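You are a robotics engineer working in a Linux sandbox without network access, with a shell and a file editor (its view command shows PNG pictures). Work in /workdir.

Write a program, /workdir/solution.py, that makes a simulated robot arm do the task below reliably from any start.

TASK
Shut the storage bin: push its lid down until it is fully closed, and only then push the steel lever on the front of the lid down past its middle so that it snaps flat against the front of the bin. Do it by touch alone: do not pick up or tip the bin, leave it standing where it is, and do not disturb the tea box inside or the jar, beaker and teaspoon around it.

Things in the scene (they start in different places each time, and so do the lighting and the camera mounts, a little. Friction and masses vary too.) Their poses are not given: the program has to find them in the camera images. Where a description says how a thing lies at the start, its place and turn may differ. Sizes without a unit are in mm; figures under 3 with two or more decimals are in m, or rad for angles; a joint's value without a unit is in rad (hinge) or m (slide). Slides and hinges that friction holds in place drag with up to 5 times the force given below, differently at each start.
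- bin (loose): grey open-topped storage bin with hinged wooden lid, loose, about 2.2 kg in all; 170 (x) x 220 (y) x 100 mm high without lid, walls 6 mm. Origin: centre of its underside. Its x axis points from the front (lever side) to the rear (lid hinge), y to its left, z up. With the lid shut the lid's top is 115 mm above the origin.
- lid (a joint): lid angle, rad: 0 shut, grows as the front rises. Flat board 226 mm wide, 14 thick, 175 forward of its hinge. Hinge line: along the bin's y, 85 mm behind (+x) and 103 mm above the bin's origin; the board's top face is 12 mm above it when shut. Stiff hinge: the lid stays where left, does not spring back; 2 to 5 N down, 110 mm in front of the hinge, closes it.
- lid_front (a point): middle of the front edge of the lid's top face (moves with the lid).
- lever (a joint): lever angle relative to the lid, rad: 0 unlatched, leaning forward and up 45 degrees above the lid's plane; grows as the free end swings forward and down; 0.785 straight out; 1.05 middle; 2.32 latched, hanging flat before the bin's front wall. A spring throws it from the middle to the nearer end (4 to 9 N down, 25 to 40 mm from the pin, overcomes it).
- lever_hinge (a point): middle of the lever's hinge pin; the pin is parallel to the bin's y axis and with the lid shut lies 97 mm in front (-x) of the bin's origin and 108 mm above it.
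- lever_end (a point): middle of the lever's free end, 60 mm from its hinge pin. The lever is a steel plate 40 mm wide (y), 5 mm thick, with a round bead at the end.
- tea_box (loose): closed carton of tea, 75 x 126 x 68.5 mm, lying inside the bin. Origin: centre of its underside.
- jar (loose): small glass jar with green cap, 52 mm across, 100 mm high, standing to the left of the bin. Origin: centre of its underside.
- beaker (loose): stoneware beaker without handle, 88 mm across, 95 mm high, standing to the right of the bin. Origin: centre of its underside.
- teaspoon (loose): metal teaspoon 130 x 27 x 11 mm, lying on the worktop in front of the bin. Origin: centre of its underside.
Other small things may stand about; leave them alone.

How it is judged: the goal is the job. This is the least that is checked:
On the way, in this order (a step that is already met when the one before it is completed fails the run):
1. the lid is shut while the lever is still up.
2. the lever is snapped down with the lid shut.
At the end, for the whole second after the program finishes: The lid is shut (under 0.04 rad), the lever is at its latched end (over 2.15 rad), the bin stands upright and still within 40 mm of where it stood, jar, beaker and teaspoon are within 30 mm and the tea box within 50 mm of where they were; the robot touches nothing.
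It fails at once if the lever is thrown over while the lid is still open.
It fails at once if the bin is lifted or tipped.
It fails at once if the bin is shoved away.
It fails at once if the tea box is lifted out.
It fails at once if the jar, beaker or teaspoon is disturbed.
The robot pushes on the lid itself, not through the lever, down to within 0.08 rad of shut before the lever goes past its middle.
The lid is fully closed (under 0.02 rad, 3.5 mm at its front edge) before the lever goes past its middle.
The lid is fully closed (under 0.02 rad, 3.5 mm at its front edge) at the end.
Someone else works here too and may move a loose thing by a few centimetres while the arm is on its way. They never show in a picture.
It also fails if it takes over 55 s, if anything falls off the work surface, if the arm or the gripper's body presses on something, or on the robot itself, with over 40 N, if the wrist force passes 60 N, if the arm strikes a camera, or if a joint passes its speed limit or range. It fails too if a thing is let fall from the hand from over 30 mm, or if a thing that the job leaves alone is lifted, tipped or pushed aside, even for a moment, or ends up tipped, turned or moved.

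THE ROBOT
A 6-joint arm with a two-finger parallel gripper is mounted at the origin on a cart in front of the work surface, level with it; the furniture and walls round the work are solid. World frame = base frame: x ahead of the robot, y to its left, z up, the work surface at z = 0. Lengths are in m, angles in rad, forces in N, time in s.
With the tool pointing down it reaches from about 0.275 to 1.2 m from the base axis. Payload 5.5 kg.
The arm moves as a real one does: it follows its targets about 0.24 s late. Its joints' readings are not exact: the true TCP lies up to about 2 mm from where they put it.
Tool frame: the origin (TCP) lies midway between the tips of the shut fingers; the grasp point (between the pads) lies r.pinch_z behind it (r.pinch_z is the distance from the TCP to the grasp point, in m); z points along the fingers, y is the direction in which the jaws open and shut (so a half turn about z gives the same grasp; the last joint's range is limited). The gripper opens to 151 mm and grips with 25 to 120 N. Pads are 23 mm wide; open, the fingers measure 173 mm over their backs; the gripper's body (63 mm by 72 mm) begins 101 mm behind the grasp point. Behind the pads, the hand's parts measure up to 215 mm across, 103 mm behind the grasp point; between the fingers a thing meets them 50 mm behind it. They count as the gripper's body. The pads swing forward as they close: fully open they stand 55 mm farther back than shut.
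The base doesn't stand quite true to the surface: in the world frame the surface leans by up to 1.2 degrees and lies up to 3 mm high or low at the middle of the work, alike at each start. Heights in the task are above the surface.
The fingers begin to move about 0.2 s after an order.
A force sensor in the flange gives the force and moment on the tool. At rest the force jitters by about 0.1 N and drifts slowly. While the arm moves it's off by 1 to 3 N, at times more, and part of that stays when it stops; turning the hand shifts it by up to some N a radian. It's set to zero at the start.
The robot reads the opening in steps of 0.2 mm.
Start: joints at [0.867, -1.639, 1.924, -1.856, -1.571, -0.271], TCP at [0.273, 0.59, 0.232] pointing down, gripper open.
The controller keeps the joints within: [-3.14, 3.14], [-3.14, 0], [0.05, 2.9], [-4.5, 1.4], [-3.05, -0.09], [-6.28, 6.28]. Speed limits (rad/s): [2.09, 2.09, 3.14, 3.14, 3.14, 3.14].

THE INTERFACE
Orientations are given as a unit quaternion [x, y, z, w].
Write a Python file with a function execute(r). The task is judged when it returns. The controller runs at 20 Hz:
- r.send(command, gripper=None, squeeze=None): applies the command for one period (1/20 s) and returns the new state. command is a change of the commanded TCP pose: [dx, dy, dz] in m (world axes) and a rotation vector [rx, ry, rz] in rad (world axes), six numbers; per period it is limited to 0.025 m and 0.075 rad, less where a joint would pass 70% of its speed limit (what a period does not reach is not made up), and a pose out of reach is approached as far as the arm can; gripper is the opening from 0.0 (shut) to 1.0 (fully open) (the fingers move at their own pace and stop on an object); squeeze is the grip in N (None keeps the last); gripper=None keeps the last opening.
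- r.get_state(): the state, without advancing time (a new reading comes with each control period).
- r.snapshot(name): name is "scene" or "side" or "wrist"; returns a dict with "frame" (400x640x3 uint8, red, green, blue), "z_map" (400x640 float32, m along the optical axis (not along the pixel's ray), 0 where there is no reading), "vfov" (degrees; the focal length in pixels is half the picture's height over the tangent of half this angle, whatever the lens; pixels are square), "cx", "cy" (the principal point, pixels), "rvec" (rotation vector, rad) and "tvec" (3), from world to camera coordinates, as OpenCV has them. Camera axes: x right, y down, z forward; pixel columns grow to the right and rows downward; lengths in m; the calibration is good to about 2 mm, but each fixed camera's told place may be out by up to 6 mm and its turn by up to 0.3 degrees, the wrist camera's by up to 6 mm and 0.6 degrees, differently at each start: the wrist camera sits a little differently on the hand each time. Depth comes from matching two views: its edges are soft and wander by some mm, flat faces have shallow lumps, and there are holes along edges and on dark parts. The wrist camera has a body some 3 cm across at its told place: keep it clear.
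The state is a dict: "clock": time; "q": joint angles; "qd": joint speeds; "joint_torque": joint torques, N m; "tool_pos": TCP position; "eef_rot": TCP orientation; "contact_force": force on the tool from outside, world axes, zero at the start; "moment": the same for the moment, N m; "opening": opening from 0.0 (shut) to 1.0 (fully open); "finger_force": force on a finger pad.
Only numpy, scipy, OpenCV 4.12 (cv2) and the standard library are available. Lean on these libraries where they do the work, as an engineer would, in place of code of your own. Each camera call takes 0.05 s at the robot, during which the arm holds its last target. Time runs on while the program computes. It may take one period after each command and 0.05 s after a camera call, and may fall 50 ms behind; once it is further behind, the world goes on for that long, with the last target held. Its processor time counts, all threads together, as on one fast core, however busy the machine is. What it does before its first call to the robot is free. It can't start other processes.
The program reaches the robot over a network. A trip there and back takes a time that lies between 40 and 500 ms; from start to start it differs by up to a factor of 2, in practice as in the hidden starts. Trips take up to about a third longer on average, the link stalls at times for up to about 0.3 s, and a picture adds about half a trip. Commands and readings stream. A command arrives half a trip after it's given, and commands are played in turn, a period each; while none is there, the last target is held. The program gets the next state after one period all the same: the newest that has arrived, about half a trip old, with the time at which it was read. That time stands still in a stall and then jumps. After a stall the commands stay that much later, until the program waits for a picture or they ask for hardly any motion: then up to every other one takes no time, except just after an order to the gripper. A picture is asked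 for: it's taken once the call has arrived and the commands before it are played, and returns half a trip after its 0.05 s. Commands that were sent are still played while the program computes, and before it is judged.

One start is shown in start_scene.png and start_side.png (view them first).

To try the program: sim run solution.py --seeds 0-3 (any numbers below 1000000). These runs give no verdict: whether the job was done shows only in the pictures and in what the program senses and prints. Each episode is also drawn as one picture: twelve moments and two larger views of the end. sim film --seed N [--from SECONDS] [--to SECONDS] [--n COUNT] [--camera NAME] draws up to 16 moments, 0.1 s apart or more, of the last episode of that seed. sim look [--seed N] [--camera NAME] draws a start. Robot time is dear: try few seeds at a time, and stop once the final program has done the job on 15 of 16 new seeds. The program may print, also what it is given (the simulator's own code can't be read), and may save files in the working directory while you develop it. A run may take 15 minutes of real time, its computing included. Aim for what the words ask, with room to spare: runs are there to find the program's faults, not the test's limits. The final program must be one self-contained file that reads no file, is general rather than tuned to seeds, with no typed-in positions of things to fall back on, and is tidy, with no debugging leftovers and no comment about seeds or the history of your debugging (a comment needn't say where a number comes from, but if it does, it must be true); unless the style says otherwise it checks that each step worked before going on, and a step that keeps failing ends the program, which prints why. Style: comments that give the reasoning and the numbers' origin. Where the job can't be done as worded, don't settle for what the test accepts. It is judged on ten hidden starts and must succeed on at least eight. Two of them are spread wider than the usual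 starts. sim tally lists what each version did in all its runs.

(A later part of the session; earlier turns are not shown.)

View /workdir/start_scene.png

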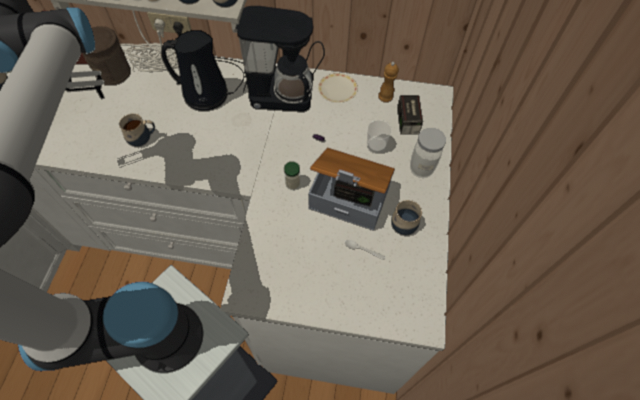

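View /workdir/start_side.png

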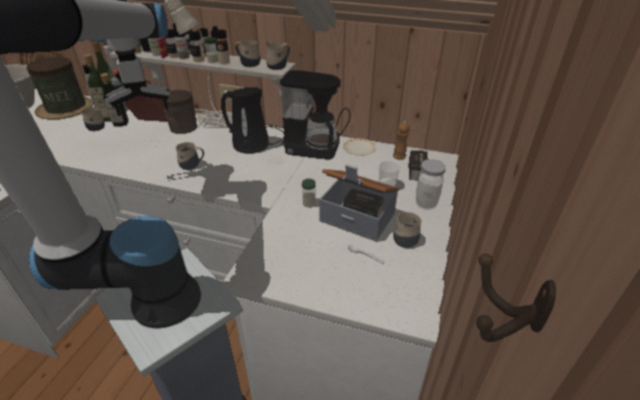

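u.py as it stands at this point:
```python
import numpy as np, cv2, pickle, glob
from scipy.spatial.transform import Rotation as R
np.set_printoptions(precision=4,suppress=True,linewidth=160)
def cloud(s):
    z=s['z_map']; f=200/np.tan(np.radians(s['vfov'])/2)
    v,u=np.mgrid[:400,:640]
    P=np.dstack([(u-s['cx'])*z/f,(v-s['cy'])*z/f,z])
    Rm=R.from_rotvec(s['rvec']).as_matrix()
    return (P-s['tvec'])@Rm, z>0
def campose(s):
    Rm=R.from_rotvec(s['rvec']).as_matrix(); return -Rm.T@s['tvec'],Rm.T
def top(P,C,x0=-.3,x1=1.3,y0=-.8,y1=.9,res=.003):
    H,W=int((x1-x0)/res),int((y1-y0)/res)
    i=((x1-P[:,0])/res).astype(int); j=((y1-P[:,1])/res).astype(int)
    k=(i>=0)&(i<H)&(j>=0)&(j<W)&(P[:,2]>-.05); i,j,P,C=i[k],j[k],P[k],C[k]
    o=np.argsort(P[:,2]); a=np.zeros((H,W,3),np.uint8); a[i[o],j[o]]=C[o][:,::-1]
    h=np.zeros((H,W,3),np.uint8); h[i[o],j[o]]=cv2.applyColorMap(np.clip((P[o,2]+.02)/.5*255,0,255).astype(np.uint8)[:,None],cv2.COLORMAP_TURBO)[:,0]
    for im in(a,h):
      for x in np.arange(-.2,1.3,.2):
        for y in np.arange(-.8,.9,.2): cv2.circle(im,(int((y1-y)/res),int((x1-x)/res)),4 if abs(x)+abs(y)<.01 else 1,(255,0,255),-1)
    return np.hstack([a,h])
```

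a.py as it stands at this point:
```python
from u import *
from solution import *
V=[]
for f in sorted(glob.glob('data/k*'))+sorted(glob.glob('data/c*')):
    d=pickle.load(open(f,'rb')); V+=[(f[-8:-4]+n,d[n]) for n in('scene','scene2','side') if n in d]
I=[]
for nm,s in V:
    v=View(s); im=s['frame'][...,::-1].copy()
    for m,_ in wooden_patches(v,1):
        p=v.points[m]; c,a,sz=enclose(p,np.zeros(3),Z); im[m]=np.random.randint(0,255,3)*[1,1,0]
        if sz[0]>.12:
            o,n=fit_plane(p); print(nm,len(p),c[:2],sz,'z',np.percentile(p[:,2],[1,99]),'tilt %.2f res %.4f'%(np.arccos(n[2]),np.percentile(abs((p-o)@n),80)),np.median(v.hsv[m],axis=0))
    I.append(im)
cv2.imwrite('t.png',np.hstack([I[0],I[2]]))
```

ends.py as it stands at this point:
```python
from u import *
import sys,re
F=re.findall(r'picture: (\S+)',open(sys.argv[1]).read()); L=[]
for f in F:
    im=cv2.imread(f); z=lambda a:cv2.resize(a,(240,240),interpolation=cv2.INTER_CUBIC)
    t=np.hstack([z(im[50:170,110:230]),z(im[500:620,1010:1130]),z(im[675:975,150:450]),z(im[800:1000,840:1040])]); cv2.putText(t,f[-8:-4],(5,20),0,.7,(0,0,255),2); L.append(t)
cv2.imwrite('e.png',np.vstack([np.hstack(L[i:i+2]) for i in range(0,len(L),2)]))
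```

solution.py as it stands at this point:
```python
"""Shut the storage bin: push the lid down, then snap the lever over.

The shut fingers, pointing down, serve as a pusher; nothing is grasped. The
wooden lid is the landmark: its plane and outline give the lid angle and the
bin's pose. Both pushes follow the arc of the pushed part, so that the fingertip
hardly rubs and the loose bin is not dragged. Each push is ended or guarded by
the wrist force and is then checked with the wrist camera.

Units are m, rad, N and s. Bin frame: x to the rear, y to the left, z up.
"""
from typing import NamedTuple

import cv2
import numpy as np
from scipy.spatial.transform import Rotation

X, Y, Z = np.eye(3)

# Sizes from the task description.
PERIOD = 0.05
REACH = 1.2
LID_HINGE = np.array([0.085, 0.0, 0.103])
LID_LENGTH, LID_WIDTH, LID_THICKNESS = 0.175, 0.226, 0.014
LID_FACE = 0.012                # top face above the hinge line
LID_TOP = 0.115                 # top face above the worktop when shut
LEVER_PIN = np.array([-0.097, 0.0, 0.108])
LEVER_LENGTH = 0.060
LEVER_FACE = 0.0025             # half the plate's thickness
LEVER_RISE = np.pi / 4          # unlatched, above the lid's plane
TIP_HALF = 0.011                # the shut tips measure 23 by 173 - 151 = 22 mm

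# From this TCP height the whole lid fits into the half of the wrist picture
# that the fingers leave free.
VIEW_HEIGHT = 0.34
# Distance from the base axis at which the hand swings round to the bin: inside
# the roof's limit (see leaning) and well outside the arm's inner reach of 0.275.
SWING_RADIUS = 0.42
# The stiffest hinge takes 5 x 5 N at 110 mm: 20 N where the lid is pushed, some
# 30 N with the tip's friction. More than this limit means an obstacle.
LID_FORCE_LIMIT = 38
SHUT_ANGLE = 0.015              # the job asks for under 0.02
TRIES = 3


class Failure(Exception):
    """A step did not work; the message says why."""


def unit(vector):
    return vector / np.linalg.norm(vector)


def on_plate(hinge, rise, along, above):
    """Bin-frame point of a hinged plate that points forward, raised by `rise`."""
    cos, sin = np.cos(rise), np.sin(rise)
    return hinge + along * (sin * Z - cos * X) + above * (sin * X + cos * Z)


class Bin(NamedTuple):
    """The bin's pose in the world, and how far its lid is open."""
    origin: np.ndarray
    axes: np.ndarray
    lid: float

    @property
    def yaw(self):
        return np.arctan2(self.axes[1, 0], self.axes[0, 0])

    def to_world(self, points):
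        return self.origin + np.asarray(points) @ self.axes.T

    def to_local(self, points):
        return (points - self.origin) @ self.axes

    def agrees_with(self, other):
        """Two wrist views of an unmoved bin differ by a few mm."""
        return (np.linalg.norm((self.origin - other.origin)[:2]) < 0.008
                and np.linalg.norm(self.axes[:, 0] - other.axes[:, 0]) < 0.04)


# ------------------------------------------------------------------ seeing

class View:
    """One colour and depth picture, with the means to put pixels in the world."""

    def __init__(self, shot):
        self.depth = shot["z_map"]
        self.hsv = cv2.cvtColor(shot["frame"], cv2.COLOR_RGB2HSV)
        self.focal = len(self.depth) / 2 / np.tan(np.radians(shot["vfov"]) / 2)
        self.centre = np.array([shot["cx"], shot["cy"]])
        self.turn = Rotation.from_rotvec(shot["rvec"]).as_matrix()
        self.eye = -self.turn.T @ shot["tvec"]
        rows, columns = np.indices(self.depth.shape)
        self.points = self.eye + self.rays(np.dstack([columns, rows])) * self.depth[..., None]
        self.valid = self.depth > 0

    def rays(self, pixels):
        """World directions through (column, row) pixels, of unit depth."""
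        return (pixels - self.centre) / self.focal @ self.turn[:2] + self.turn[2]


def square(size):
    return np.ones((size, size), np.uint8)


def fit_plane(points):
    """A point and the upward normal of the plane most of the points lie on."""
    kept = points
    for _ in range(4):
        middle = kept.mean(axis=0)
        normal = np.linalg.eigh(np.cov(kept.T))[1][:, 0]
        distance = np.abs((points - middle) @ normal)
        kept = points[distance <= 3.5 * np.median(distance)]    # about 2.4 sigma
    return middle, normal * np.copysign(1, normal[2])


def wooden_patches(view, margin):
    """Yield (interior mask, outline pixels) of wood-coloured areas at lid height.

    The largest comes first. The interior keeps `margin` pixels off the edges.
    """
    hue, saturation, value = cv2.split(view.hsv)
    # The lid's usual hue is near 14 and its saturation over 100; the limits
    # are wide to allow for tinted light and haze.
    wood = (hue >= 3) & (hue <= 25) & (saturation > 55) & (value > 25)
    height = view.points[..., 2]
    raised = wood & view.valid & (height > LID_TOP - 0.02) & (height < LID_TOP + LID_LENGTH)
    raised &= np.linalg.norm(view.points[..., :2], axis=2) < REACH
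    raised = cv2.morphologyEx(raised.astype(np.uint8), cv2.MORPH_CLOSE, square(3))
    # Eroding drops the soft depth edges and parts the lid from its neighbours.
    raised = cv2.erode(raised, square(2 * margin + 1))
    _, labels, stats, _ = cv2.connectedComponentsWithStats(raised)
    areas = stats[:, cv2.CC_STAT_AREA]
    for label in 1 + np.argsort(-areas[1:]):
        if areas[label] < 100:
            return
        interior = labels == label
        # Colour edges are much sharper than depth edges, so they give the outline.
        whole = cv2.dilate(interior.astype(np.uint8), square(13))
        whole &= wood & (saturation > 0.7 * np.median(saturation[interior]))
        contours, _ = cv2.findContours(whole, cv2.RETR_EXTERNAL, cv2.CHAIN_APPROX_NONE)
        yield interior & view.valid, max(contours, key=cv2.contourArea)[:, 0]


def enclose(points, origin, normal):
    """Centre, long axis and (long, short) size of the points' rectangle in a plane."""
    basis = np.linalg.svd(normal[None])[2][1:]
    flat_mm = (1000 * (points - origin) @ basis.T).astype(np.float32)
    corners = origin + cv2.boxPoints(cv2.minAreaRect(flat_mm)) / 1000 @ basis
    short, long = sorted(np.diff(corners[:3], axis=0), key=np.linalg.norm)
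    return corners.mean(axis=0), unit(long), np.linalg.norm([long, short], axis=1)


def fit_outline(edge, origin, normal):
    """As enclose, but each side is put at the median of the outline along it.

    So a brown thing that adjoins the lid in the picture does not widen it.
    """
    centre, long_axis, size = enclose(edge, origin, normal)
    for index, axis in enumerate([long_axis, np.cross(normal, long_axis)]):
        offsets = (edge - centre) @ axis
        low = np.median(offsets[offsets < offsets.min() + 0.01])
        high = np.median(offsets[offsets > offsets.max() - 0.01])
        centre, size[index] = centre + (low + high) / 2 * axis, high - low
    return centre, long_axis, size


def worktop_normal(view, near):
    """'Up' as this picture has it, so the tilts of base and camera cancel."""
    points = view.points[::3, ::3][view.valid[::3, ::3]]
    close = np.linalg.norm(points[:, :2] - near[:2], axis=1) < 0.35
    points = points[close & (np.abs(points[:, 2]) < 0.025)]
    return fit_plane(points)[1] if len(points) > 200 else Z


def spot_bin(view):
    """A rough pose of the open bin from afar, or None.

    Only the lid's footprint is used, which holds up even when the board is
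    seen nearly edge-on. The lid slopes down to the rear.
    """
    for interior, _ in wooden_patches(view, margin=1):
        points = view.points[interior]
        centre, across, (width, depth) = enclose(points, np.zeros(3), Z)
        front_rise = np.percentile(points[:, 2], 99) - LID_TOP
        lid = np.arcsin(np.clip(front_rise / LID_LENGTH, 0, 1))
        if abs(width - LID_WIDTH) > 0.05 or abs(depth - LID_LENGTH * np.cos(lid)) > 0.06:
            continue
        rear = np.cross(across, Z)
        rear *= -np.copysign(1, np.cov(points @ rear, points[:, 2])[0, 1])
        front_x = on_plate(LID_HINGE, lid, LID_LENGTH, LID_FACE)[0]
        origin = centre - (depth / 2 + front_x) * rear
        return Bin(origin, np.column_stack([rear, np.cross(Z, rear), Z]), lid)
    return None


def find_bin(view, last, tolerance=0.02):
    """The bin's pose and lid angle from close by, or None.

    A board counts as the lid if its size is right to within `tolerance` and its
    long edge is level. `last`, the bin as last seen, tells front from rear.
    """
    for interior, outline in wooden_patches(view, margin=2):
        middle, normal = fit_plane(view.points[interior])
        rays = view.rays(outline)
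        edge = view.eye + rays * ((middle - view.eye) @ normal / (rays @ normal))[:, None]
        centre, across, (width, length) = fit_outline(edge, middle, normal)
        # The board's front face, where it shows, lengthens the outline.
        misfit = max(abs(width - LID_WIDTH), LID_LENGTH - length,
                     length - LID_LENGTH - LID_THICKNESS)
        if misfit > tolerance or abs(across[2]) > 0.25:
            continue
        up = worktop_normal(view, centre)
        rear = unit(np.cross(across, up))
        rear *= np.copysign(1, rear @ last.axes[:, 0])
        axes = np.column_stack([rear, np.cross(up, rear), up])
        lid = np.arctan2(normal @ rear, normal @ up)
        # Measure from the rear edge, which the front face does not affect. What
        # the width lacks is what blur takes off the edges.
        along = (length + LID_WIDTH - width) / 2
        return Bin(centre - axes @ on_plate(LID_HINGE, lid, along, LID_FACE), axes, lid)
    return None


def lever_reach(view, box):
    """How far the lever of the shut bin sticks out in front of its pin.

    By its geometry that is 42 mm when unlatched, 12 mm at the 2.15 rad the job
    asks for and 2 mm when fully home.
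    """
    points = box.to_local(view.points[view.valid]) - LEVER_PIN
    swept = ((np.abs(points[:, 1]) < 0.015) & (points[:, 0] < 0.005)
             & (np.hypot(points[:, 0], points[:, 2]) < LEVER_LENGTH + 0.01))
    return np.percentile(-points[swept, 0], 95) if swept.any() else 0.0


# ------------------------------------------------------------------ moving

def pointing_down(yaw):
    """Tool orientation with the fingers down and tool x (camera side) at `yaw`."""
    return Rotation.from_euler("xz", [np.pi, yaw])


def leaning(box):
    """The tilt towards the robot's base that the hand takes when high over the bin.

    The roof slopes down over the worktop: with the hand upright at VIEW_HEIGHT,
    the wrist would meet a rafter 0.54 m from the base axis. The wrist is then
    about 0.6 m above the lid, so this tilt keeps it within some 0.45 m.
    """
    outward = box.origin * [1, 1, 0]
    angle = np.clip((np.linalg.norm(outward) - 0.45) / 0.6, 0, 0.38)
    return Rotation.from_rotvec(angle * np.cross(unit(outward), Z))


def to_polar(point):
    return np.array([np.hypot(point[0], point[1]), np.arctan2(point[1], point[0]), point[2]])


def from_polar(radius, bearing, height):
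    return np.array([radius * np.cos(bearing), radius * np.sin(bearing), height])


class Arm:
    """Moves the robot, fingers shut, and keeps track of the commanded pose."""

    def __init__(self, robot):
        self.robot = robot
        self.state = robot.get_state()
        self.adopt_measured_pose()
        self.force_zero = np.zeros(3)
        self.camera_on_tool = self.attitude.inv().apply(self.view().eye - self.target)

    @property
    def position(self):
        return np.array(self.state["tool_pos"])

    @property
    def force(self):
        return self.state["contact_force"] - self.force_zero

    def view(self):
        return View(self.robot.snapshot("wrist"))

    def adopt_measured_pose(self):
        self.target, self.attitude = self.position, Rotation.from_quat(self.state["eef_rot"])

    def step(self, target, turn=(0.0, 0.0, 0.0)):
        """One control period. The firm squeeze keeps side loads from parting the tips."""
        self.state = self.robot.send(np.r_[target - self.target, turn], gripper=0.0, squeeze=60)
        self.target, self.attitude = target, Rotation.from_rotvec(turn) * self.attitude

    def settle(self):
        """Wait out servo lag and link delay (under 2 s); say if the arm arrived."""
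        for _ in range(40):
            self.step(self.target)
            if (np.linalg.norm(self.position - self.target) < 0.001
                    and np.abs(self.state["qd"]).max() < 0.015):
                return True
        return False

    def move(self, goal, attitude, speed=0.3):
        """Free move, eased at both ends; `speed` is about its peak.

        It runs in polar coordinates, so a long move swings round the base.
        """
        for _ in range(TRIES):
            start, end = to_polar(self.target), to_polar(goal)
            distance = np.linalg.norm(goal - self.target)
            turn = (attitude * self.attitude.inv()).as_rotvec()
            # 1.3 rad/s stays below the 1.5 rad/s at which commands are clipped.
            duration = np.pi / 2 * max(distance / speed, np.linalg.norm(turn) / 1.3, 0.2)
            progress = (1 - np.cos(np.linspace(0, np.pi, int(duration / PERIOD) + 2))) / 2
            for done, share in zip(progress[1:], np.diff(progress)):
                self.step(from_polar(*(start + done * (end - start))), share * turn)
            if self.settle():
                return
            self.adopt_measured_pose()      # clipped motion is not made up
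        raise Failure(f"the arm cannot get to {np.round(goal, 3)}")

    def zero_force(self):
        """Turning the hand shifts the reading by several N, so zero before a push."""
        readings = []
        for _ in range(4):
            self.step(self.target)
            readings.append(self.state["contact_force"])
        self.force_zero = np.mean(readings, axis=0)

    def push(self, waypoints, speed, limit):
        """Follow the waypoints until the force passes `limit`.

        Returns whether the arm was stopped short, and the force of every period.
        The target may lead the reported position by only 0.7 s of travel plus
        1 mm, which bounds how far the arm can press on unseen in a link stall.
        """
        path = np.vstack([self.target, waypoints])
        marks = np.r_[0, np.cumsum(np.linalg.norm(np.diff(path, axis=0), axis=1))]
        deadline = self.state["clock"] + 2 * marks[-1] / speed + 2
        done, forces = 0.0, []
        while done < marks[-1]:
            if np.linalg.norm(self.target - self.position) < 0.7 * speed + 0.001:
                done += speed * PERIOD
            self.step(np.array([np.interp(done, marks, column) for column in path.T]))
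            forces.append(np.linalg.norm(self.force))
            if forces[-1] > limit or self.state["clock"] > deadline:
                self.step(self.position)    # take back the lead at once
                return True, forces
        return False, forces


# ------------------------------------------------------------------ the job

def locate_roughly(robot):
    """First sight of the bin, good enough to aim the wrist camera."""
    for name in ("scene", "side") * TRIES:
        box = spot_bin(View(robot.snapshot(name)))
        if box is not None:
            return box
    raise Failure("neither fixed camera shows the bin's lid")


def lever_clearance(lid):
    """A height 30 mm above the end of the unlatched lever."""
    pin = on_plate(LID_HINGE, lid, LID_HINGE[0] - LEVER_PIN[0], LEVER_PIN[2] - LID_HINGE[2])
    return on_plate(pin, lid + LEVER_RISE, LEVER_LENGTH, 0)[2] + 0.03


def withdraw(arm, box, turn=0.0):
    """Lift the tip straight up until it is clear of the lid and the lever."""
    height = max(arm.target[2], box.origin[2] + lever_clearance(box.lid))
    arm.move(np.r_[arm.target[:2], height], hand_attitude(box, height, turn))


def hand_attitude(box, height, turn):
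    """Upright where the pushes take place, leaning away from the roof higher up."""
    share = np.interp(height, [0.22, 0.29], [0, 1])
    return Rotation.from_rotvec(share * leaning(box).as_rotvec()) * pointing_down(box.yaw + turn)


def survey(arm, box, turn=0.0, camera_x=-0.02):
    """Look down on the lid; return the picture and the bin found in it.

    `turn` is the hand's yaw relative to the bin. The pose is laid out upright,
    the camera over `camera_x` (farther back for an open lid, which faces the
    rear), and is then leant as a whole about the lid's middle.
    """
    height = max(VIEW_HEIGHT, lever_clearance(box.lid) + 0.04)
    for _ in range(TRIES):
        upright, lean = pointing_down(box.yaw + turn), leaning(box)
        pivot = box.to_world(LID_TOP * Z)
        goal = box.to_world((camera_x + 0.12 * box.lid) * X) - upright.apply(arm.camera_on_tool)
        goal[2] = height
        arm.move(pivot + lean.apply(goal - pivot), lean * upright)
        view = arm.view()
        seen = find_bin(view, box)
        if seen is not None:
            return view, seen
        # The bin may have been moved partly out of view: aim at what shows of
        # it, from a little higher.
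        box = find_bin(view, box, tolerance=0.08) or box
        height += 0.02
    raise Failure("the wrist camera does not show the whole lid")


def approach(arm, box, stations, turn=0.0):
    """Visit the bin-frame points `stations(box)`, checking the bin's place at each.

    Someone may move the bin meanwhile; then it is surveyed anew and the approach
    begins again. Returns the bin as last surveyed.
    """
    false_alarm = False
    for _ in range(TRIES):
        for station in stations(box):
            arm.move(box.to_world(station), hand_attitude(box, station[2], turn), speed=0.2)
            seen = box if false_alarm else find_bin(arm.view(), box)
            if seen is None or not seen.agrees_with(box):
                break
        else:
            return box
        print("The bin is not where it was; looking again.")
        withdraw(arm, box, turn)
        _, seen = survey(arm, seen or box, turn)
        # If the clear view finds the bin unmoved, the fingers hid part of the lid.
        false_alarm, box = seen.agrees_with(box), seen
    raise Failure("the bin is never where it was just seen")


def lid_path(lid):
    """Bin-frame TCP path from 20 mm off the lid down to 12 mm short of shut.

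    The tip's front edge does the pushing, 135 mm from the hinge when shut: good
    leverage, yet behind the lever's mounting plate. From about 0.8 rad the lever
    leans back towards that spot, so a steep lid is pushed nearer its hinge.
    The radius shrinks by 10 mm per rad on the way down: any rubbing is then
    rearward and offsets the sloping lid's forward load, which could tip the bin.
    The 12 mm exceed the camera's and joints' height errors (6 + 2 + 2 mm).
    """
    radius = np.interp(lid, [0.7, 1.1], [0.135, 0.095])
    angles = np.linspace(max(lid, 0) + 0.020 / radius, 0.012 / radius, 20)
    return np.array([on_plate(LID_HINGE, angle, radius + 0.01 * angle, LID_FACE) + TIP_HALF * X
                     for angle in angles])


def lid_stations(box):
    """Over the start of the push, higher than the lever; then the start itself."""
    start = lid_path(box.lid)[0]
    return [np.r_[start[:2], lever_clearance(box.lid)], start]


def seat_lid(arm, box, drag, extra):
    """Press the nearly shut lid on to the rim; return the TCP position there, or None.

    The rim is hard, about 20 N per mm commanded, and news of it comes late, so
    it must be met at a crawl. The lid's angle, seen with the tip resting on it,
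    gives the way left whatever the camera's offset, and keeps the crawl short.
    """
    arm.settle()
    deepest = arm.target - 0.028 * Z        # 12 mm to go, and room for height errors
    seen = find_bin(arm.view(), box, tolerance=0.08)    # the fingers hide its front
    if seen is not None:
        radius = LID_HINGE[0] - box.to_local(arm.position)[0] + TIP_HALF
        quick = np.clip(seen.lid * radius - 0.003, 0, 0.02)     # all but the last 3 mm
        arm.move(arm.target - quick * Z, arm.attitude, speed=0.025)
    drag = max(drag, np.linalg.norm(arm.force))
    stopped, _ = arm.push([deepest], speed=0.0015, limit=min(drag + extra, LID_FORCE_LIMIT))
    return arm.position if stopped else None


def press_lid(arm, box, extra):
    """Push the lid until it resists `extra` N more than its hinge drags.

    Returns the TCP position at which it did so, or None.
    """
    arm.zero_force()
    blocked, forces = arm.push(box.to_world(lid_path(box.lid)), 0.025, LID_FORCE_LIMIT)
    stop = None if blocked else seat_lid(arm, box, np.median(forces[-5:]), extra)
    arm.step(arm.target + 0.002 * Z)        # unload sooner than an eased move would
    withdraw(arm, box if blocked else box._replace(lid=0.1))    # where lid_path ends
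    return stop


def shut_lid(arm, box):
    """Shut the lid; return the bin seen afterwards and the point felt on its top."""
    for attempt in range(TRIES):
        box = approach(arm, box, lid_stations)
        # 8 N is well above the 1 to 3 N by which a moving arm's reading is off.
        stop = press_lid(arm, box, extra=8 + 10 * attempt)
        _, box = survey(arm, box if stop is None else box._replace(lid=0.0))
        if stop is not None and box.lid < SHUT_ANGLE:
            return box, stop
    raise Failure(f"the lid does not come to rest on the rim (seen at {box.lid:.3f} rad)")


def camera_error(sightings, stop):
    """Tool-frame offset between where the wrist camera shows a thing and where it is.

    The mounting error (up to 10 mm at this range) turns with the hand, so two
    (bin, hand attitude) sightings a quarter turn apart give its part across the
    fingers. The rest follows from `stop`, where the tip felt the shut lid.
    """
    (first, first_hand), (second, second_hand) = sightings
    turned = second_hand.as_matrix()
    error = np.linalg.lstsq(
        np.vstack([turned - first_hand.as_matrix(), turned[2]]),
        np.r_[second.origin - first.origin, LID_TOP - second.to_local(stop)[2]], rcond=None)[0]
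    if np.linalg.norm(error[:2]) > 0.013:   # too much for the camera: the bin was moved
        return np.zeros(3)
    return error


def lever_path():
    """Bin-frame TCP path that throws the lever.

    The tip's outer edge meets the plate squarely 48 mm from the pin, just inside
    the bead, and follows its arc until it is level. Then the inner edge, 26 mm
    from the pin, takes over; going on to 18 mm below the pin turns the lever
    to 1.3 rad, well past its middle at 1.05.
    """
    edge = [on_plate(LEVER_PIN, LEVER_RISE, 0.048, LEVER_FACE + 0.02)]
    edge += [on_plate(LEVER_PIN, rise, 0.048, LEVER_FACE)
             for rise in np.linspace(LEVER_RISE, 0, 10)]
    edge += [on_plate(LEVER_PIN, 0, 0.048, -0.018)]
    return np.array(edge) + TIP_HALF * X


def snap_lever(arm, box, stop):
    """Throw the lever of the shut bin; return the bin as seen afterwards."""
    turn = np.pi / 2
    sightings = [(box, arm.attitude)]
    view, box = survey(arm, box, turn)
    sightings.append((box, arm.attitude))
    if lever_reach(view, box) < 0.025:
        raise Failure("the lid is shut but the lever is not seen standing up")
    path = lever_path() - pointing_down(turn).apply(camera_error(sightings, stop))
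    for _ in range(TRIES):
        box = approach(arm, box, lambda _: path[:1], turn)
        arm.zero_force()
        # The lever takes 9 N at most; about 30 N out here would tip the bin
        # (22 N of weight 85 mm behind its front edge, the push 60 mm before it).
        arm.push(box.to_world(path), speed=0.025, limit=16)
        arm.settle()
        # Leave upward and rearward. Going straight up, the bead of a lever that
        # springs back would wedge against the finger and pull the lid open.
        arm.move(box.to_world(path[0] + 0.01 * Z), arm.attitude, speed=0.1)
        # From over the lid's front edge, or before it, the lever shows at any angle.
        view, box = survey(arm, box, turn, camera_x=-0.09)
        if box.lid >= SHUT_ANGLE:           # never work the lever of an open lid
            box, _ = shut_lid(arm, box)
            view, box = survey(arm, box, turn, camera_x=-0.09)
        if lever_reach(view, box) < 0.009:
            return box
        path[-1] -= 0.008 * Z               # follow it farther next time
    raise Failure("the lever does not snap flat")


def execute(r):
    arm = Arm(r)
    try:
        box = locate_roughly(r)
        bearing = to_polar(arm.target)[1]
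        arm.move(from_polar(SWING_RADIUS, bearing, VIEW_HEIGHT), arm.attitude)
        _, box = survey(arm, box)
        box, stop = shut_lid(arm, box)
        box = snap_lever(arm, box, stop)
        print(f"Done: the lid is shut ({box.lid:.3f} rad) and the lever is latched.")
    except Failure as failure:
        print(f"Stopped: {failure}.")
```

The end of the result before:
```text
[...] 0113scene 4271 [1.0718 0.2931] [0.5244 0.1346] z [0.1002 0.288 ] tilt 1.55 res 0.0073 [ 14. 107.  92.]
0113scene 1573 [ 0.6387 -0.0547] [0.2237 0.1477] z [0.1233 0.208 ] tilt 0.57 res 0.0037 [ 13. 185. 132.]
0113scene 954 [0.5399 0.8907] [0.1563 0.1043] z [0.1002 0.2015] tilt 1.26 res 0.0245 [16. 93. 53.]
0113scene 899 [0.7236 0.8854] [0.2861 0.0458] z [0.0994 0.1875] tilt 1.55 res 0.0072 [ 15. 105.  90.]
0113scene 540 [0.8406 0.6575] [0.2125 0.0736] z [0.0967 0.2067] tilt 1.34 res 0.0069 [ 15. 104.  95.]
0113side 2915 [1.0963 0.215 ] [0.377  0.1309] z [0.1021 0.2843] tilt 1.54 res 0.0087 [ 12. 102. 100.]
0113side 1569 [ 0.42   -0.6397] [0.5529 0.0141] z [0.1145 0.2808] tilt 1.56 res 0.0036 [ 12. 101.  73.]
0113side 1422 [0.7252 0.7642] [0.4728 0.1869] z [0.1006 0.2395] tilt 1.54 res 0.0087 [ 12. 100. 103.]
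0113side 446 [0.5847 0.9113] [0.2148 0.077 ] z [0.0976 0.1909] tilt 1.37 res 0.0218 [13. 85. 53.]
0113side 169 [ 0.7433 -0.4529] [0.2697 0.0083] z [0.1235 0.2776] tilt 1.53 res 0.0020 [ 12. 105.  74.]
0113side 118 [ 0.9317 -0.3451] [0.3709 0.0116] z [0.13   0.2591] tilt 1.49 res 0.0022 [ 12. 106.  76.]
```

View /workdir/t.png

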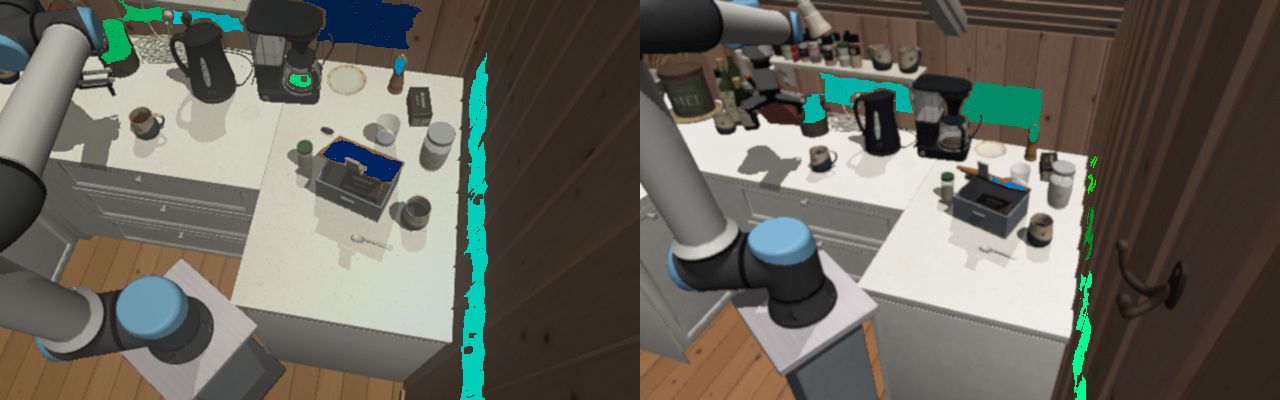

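```bash
cd /workdir; cat > ed.py <<'E'
s=open('solution.py').read()
def rep(a,b):
    global s
    assert s.count(a)==1,a
    s=s.replace(a,b)
def between(a,b,new):
    global s
    i=s.index(a); j=s.index(b,i); s=s[:i]+new+s[j:]
between('def spot_bin','def find_bin','''def spot_bin(view):
    """A rough pose of the open bin from afar, or None.

    Walls and kitchenware are brown too, so a patch must fit the lid in every
    respect, and the best fit wins. The pose comes from the lid's footprint,
    which holds up even when the board is seen at a grazing angle.
    """
    best, least_misfit = None, 1.0
    for interior, _ in wooden_patches(view, margin=1):
        points = view.points[interior]
        middle, normal = fit_plane(points)
        centre, across, (width, depth) = enclose(points, np.zeros(3), Z)
        lid = np.arccos(normal[2])
        front = on_plate(LID_HINGE, lid, LID_LENGTH, LID_FACE)
        # Each divisor is about twice what a fixed camera's noise does to the lid.
        misfit = max(
            abs(width - LID_WIDTH) / 0.05,
            abs(depth - LID_LENGTH * np.cos(lid)) / 0.05,
            np.percentile(np.abs((points - middle) @ normal), 80) / 0.01,   # flat
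            abs(np.percentile(points[:, 2], 99) - front[2]) / 0.03,     # as high as it slopes
            abs(normal @ across) / 0.25)                                # long edge level
        if misfit < least_misfit:
            rear = np.cross(across, Z)
            rear *= np.copysign(1, rear @ normal)       # an open lid faces the rear
            axes = np.column_stack([rear, np.cross(Z, rear), Z])
            best, least_misfit = Bin(centre - (depth / 2 + front[0]) * rear, axes, lid), misfit
    return best


''')
rep('REACH = 1.2\n','')
rep('< REACH','< SEARCH_RADIUS')
rep('# The stiffest hinge','''# Farther from the base than this the roof is too low to work over a bin at all.
SEARCH_RADIUS = 0.95
# The stiffest hinge''')
open('solution.py','w').write(s)
E
python3 ed.py; cat solution.py tail.py > dev.py
cat > a.py <<'E'
from u import *
import solution as S, builtins
V=[]
for f in sorted(glob.glob('data/[kc]*pkl')):
    d=pickle.load(open(f,'rb')); V+=[(n,d[n]) for n in('scene','scene2','side') if n in d]
for f in sorted(glob.glob('data/r*')): V+=[(n,s) for n,t,s in pickle.load(open(f,'rb'))['shots'] if n=='scene']
M=[]
def mx(*a): M.append(a); return builtins.max(*a)
S.max=mx; S.SEARCH_RADIUS=1.3; T=[]
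for n,s in V:
    M.clear(); b=S.spot_bin(S.View(s)); M.sort(key=max)
    if n!='side': T.append(M[0])
    print(n,b and '%s %.2f %.2f'%(b.origin[:2],b.yaw,b.lid),np.round([max(m) for m in M[:2]],2))
print(np.max(T,0))
E
python3 a.py
```

```text
Traceback (most recent call last):
  File "/workdir/a.py", line 11, in <module>
    M.clear(); b=S.spot_bin(S.View(s)); M.sort(key=max)
                 ~~~~~~~~~~^^^^^^^^^^^
  File "/workdir/solution.py", line 185, in spot_bin
    for interior, _ in wooden_patches(view, margin=1):
                       ~~~~~~~~~~~~~~^^^^^^^^^^^^^^^^
  File "/workdir/solution.py", line 143, in wooden_patches
    yield interior & view.valid, max(contours, key=cv2.contourArea)[:, 0]
                                 ~~~^^^^^^^^^^^^^^^^^^^^^^^^^^^^^^^
TypeError: mx() got an unexpected keyword argument 'key'
```

```bash
cd /workdir; sed -i 's/^def mx.*/def mx(*a,**k): (k or M.append(a)); return builtins.max(*a,**k)/' a.py; python3 a.py
```

```text
scene [ 0.6037 -0.0743] -0.58 0.43 [0.36 2.95]
side [ 0.6095 -0.0786] -0.54 0.44 [0.37 6.49]
scene [ 0.5679 -0.0568] -0.34 0.32 [0.48 6.2 ]
side [ 0.5629 -0.0544] -0.35 0.32 [0.37 6.45]
scene [ 0.6218 -0.0602] 0.31 0.57 [0.37 2.32]
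side [ 0.7908 -0.5332] 2.11 1.53 [0.87 1.2 ]
scene [ 0.6725 -0.1106] 0.25 0.60 [0.3  3.31]
scene2 [ 0.6704 -0.112 ] 0.20 0.58 [0.32 2.98]
side None [1.26 2.15]
scene [ 0.6719 -0.1001] -0.05 0.60 [0.52 3.16]
scene2 [ 0.6699 -0.1044] -0.05 0.59 [0.41 4.1 ]
side [ 0.6727 -0.3848] -1.05 1.55 [0.6  0.82]
scene [ 0.6132 -0.0297] 0.06 0.61 [0.48 3.7 ]
scene2 [ 0.6039 -0.0356] 0.05 0.62 [0.46 3.85]
side [ 1.0186 -0.3982] 2.10 1.57 [0.37 0.9 ]
scene [ 0.6568 -0.0302] 0.29 0.61 [0.42 4.41]
scene2 [ 0.6616 -0.0267] 0.25 0.60 [0.33 2.84]
side None [3.66 6.61]
scene [ 0.602  -0.0894] 0.37 0.59 [0.37 3.12]
scene2 [ 0.6077 -0.0858] 0.38 0.61 [0.3  1.79]
side None [2.55 6.33]
scene [ 0.6581 -0.057 ] -0.00 0.49 [0.38 6.1 ]
scene2 [ 0.6592 -0.0627] -0.02 0.47 [0.34 2.95]
side [ 0.6588 -0.0808] 0.02 0.48 [0.46 2.49]
scene [ 0.6209 -0.0994] 0.11 0.45 [0.39 4.14]
scene2 [ 0.6176 -0.1036] 0.12 0.43 [0.35 3.86]
side [ 0.6248 -0.1127] 0.11 0.42 [0.46 1.91]
scene [ 0.6151 -0.1726] -0.41 0.64 [0.36 3.81]
scene [ 0.6573 -0.0269] 0.44 0.60 [0.42 2.87]
scene [0.5953 0.0495] -0.13 0.62 [0.35 2.56]
scene [ 0.6484 -0.0623] 0.86 0.58 [0.36 2.87]
scene [ 0.6128 -0.3056] -0.62 0.32 [0.38 2.54]
scene [ 0.5283 -0.2379] 0.27 0.31 [0.47 2.39]
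scene [ 0.6573 -0.0269] 0.44 0.60 [0.42 2.87]
scene [0.5953 0.0495] -0.13 0.62 [0.35 2.56]
scene [ 0.5687 -0.0183] -0.20 0.55 [0.56 2.77]
scene [ 0.5687 -0.0183] -0.20 0.55 [0.56 2.77]
[0.5617 0.2828 0.5231 0.4579 0.1798]
```

```bash
cd /workdir; python3 - <<'E'
s=open('solution.py').read()
def rep(a,b):
    global s
    assert s.count(a)==1,a
    s=s.replace(a,b)
rep('if misfit < least_misfit:','if misfit < least_misfit and lid < STEEPEST_LID:')
rep('TRIES = 3\n','STEEPEST_LID = 1.1              # steeper wood is taken for a wall\nTRIES = 3\n')
rep('''        if misfit > tolerance or abs(across[2]) > 0.25:
''','''        if (misfit > tolerance or abs(across[2]) > 0.25 or normal[2] < np.cos(STEEPEST_LID)
                or np.linalg.norm((centre - last.origin)[:2]) > 0.15):
''')
rep('''    A board counts as the lid if its size is right to within `tolerance` and its
    long edge is level. `last`, the bin as last seen, tells front from rear.''','''    A board counts as the lid if its size is right to within `tolerance`, its
    long edge is level and it lies near `last`, the bin as last seen, which also
    tells front from rear.''')
open('solution.py','w').write(s)
E
cat >> a.py <<'E'
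S.SEARCH_RADIUS=.95
for f in sorted(glob.glob('data/r*')):
    sh=pickle.load(open(f,'rb'))['shots']; b=S.spot_bin(S.View(sh[1][2])); print('wrist',[int(S.find_bin(S.View(s[2]),b) is not None) for s in sh[2:]])
E
python3 a.py | grep -E 'side|None|wrist'; sim run solution.py --seeds 5007,6000,6001,6002,6003,6004,6005,6006 | tee run2.txt | grep -v drawn; python3 ends.py run2.txt
```

View /workdir/e.png

```text
side [ 0.6095 -0.0786] -0.54 0.44 [0.37 6.49]
side [ 0.5629 -0.0544] -0.35 0.32 [0.37 6.45]
side None [0.87 1.2 ]
side None [1.26 2.15]
side [ 0.6647 -0.1301] 0.09 0.58 [0.6  0.82]
side [ 0.6144 -0.0713] 0.12 0.62 [0.37 0.9 ]
side None [3.66 6.61]
side None [2.55 6.33]
side [ 0.6588 -0.0808] 0.02 0.48 [0.46 2.49]
side [ 0.6248 -0.1127] 0.11 0.42 [0.46 1.91]
wrist [1, 1, 1, 1, 1, 1]
wrist []
wrist []
wrist [1, 1, 1, 1, 1, 1, 1, 1]
wrist [1, 1, 1, 1, 1, 1, 1, 1]
wrist [1, 1, 1, 1, 1, 1, 1, 1]
wrist [1, 1, 1, 1, 1, 1, 1, 1]
wrist [1, 1, 1, 1, 1, 1, 1, 1]
wrist [1, 1, 1, 1, 1, 1, 1, 1, 1, 1, 1, 1, 1, 1, 1, 1, 1, 1, 1]
wrist [1, 1, 1, 1, 1, 1, 1, 1, 1, 1, 1, 1]
seed 5007: ran (32.79 s)
  peaks (forces smoothed over 0.04 s; joint_speed as a share of its limit): {'wrist_N': 19.98, 'joint_speed': 0.46}
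  printed:
    Done: the lid is shut (0.000 rad) and the lever is latched.
seed 6000: ran (33.06 s)
  peaks (forces smoothed over 0.04 s; joint_speed as a share of its limit): {'wrist_N': 19.26, 'joint_speed': 0.48}
  printed:
    Done: the lid is shut (-0.002 rad) and the lever is latched.
seed 6001: ran (32.2 s)
  peaks (forces smoothed over 0.04 s; joint_speed as a share of its limit): {'wrist_N': 15.54, 'joint_speed': 0.43}
  printed:
    Done: the lid is shut (0.001 rad) and the lever is latched.
seed 6002: ran (32.25 s)
  peaks (forces smoothed over 0.04 s; joint_speed as a share of its limit): {'wrist_N': 15.12, 'joint_speed': 0.43}
  printed:
    Done: the lid is shut (-0.002 rad) and the lever is latched.
seed 6003: ran (32.55 s)
  peaks (forces smoothed over 0.04 s; joint_speed as a share of its limit): {'wrist_N': 20.37, 'joint_speed': 0.41}
  printed:
    Done: the lid is shut (-0.000 rad) and the lever is latched.
seed 6004: ran (31.37 s)
  peaks (forces smoothed over 0.04 s; joint_speed as a share of its limit): {'wrist_N': 19.64, 'joint_speed': 0.39}
  printed:
    Done: the lid is shut (-0.001 rad) and the lever is latched.
seed 6005: ran (32.28 s)
  peaks (forces smoothed over 0.04 s; joint_speed as a share of its limit): {'wrist_N': 19.91, 'joint_speed': 0.39}
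  printed:
    Done: the lid is shut (-0.000 rad) and the lever is latched.
seed 6006: ran (30.15 s)
  peaks (forces smoothed over 0.04 s; joint_speed as a share of its limit): {'wrist_N': 19.63, 'joint_speed': 0.43}
  printed:
    Done: the lid is shut (-0.001 rad) and the lever is latched.
8 run
```

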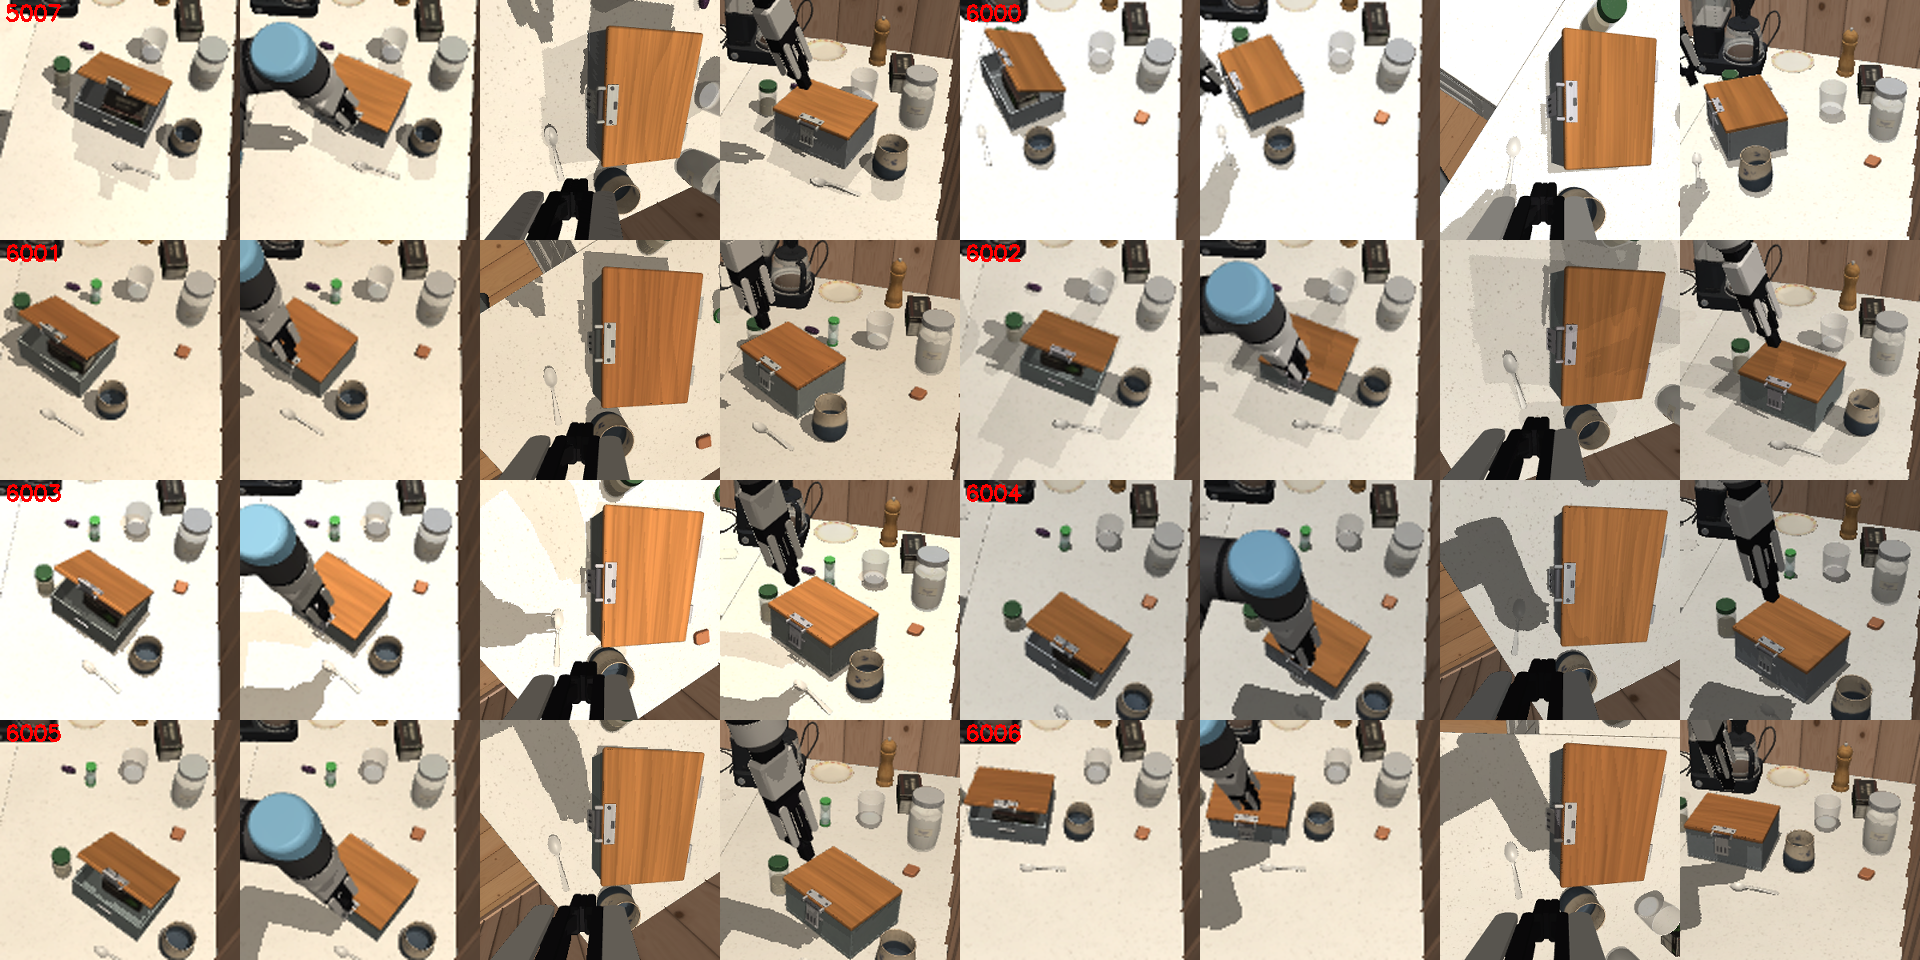

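```bash
cd /workdir; sim run solution.py --seeds 6007-6015 | tee run3.txt | grep -v drawn; sed -i 's/^cv2.imwrite/L+=[L[0]*0]*(len(L)%2)\ncv2.imwrite/' ends.py; python3 ends.py run3.txt; sim tally
```

View /workdir/e.png

```text
seed 6007: ran (31.36 s)
  peaks (forces smoothed over 0.04 s; joint_speed as a share of its limit): {'wrist_N': 15.43, 'joint_speed': 0.43}
  printed:
    Done: the lid is shut (-0.001 rad) and the lever is latched.
seed 6008: ran (31.52 s)
  peaks (forces smoothed over 0.04 s; joint_speed as a share of its limit): {'wrist_N': 19.93, 'joint_speed': 0.43}
  printed:
    Done: the lid is shut (-0.002 rad) and the lever is latched.
seed 6009: ran (33.98 s)
  peaks (forces smoothed over 0.04 s; joint_speed as a share of its limit): {'wrist_N': 20.44, 'joint_speed': 0.41}
  printed:
    Done: the lid is shut (0.000 rad) and the lever is latched.
seed 6010: ran (31.12 s)
  peaks (forces smoothed over 0.04 s; joint_speed as a share of its limit): {'wrist_N': 21.68, 'joint_speed': 0.45}
  printed:
    Done: the lid is shut (-0.000 rad) and the lever is latched.
seed 6011: ran (30.16 s)
  peaks (forces smoothed over 0.04 s; joint_speed as a share of its limit): {'wrist_N': 20.02, 'joint_speed': 0.44}
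  printed:
    Done: the lid is shut (-0.001 rad) and the lever is latched.
seed 6012: ran (32.82 s)
  peaks (forces smoothed over 0.04 s; joint_speed as a share of its limit): {'wrist_N': 20.63, 'joint_speed': 0.45}
  printed:
    Done: the lid is shut (0.000 rad) and the lever is latched.
seed 6013: ran (29.94 s)
  peaks (forces smoothed over 0.04 s; joint_speed as a share of its limit): {'wrist_N': 20.11, 'joint_speed': 0.47}
  printed:
    Done: the lid is shut (-0.000 rad) and the lever is latched.
seed 6014: ran (30.35 s)
  peaks (forces smoothed over 0.04 s; joint_speed as a share of its limit): {'wrist_N': 20.62, 'joint_speed': 0.48}
  printed:
    Done: the lid is shut (-0.002 rad) and the lever is latched.
seed 6015: ran (30.92 s)
  peaks (forces smoothed over 0.04 s; joint_speed as a share of its limit): {'wrist_N': 19.67, 'joint_speed': 0.42}
  printed:
    Done: the lid is shut (0.000 rad) and the lever is latched.
9 run
version 1, cap.py: 3 runs, on seeds 0-2; peak wrist force 0 N, highest fall 0 mm, largest shift of a thing to be left alone 0 mm
version 2, cap2.py: 1 runs, on seeds 16; peak wrist force 1 N, highest fall 0 mm, largest shift of a thing to be left alone 0 mm
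version 3, dev.py: 1 runs, on seeds 16; peak wrist force 26 N, highest fall 0 mm, largest shift of a thing to be left alone 0 mm
version 4, dev.py: 4 runs, on seeds 106,142,153,172; peak wrist force 19 N, highest fall 0 mm, largest shift of a thing to be left alone 0 mm
version 5, dev.py: 3 runs, on seeds 153,168,172; peak wrist force 19 N, highest fall 0 mm, largest shift of a thing to be left alone 0 mm
version 6, fault.py: 1 runs, on seeds 12; peak wrist force 21 N, highest fall 0 mm, largest shift of a thing to be left alone 17 mm
version 7, fault.py: 1 runs, on seeds 12; peak wrist force 21 N, highest fall 0 mm, largest shift of a thing to be left alone 0 mm
version 8, solution.py: 8 runs, on seeds 5000-5007; peak wrist force 21 N, highest fall 0 mm, largest shift of a thing to be left alone 0 mm
version 9, cap.py: 7 runs, on seeds 14,22,110,124,133,169,5007; peak wrist force 0 N, highest fall 0 mm, largest shift of a thing to be left alone 0 mm
version 10, solution.py as it stands: 17 runs, on seeds 5007,6000-6015; peak wrist force 22 N, highest fall 0 mm, largest shift of a thing to be left alone 0 mm
```

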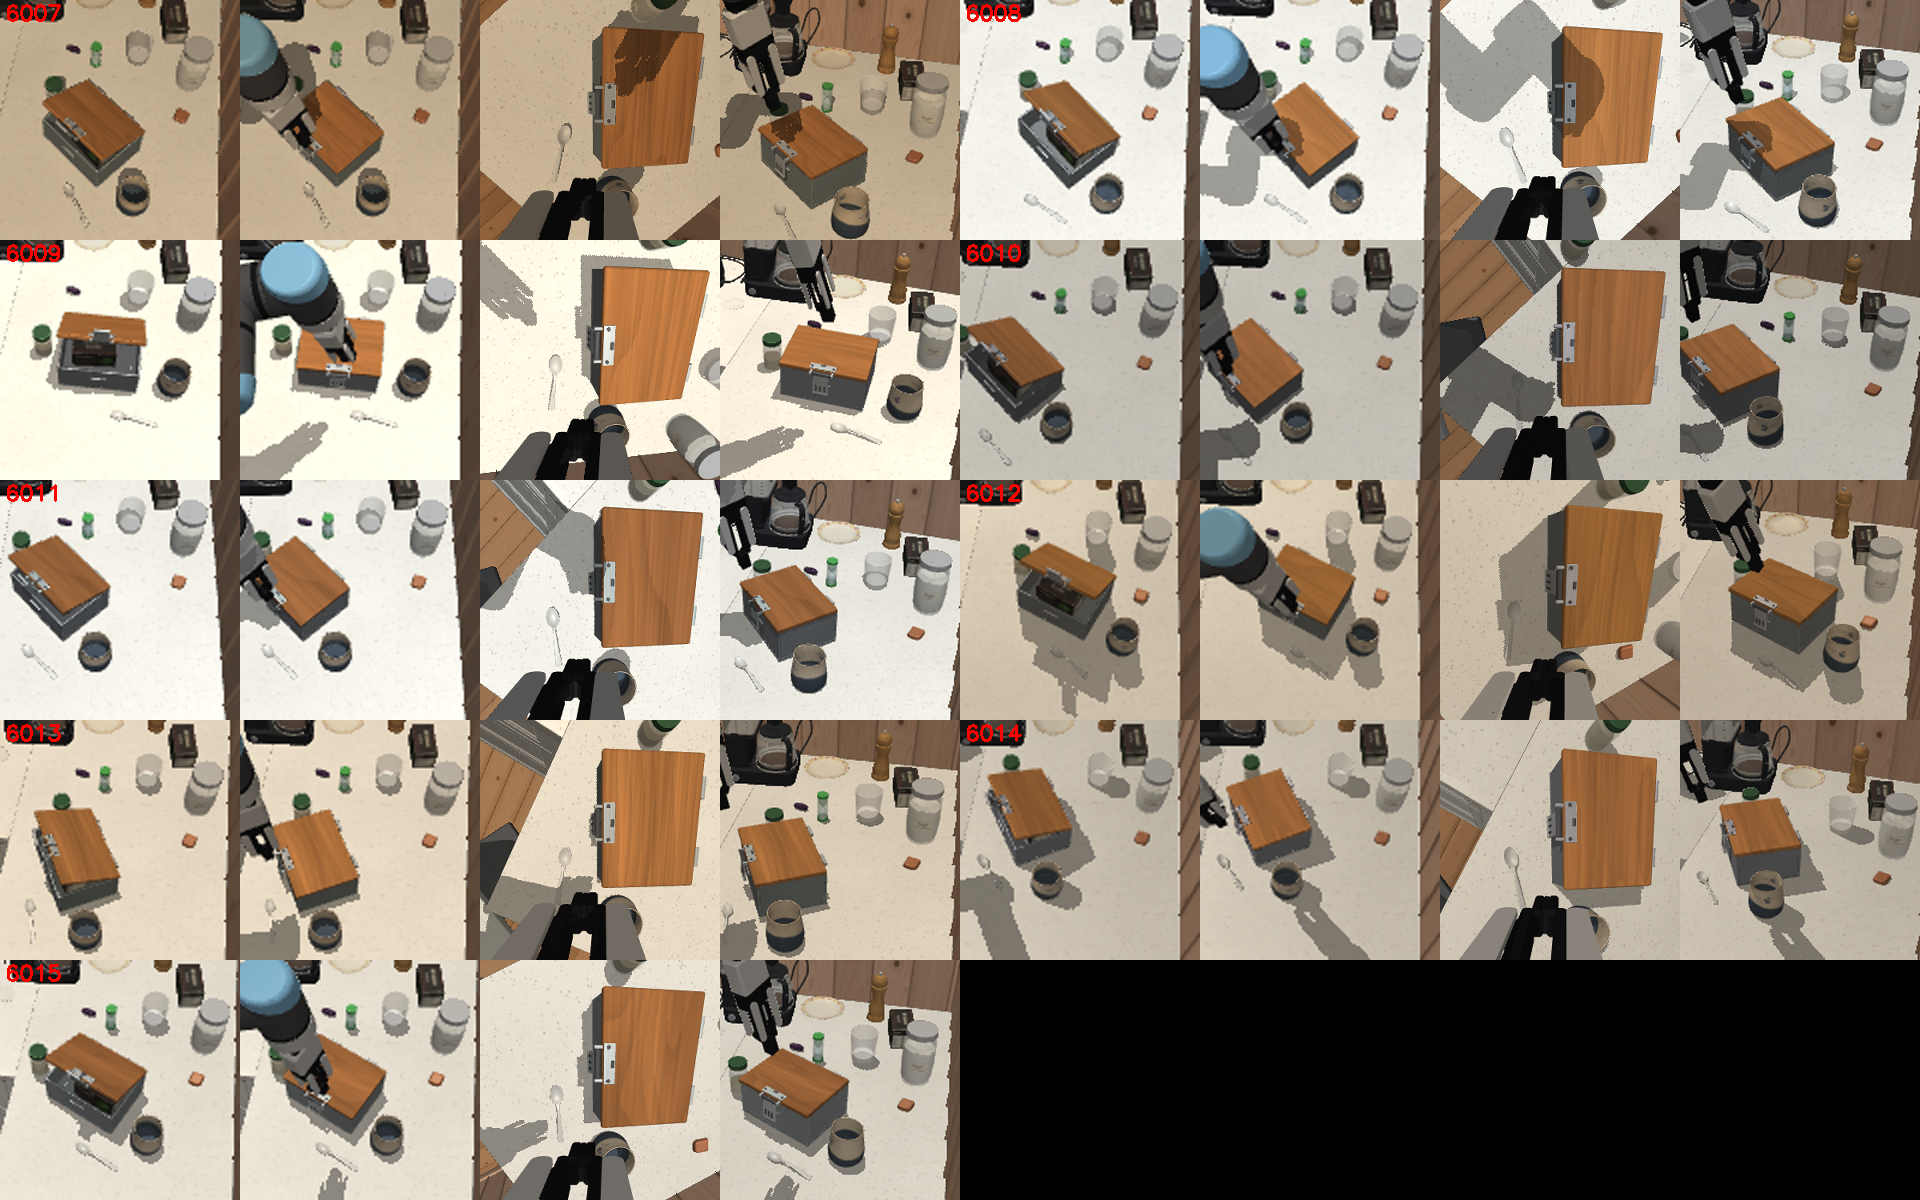

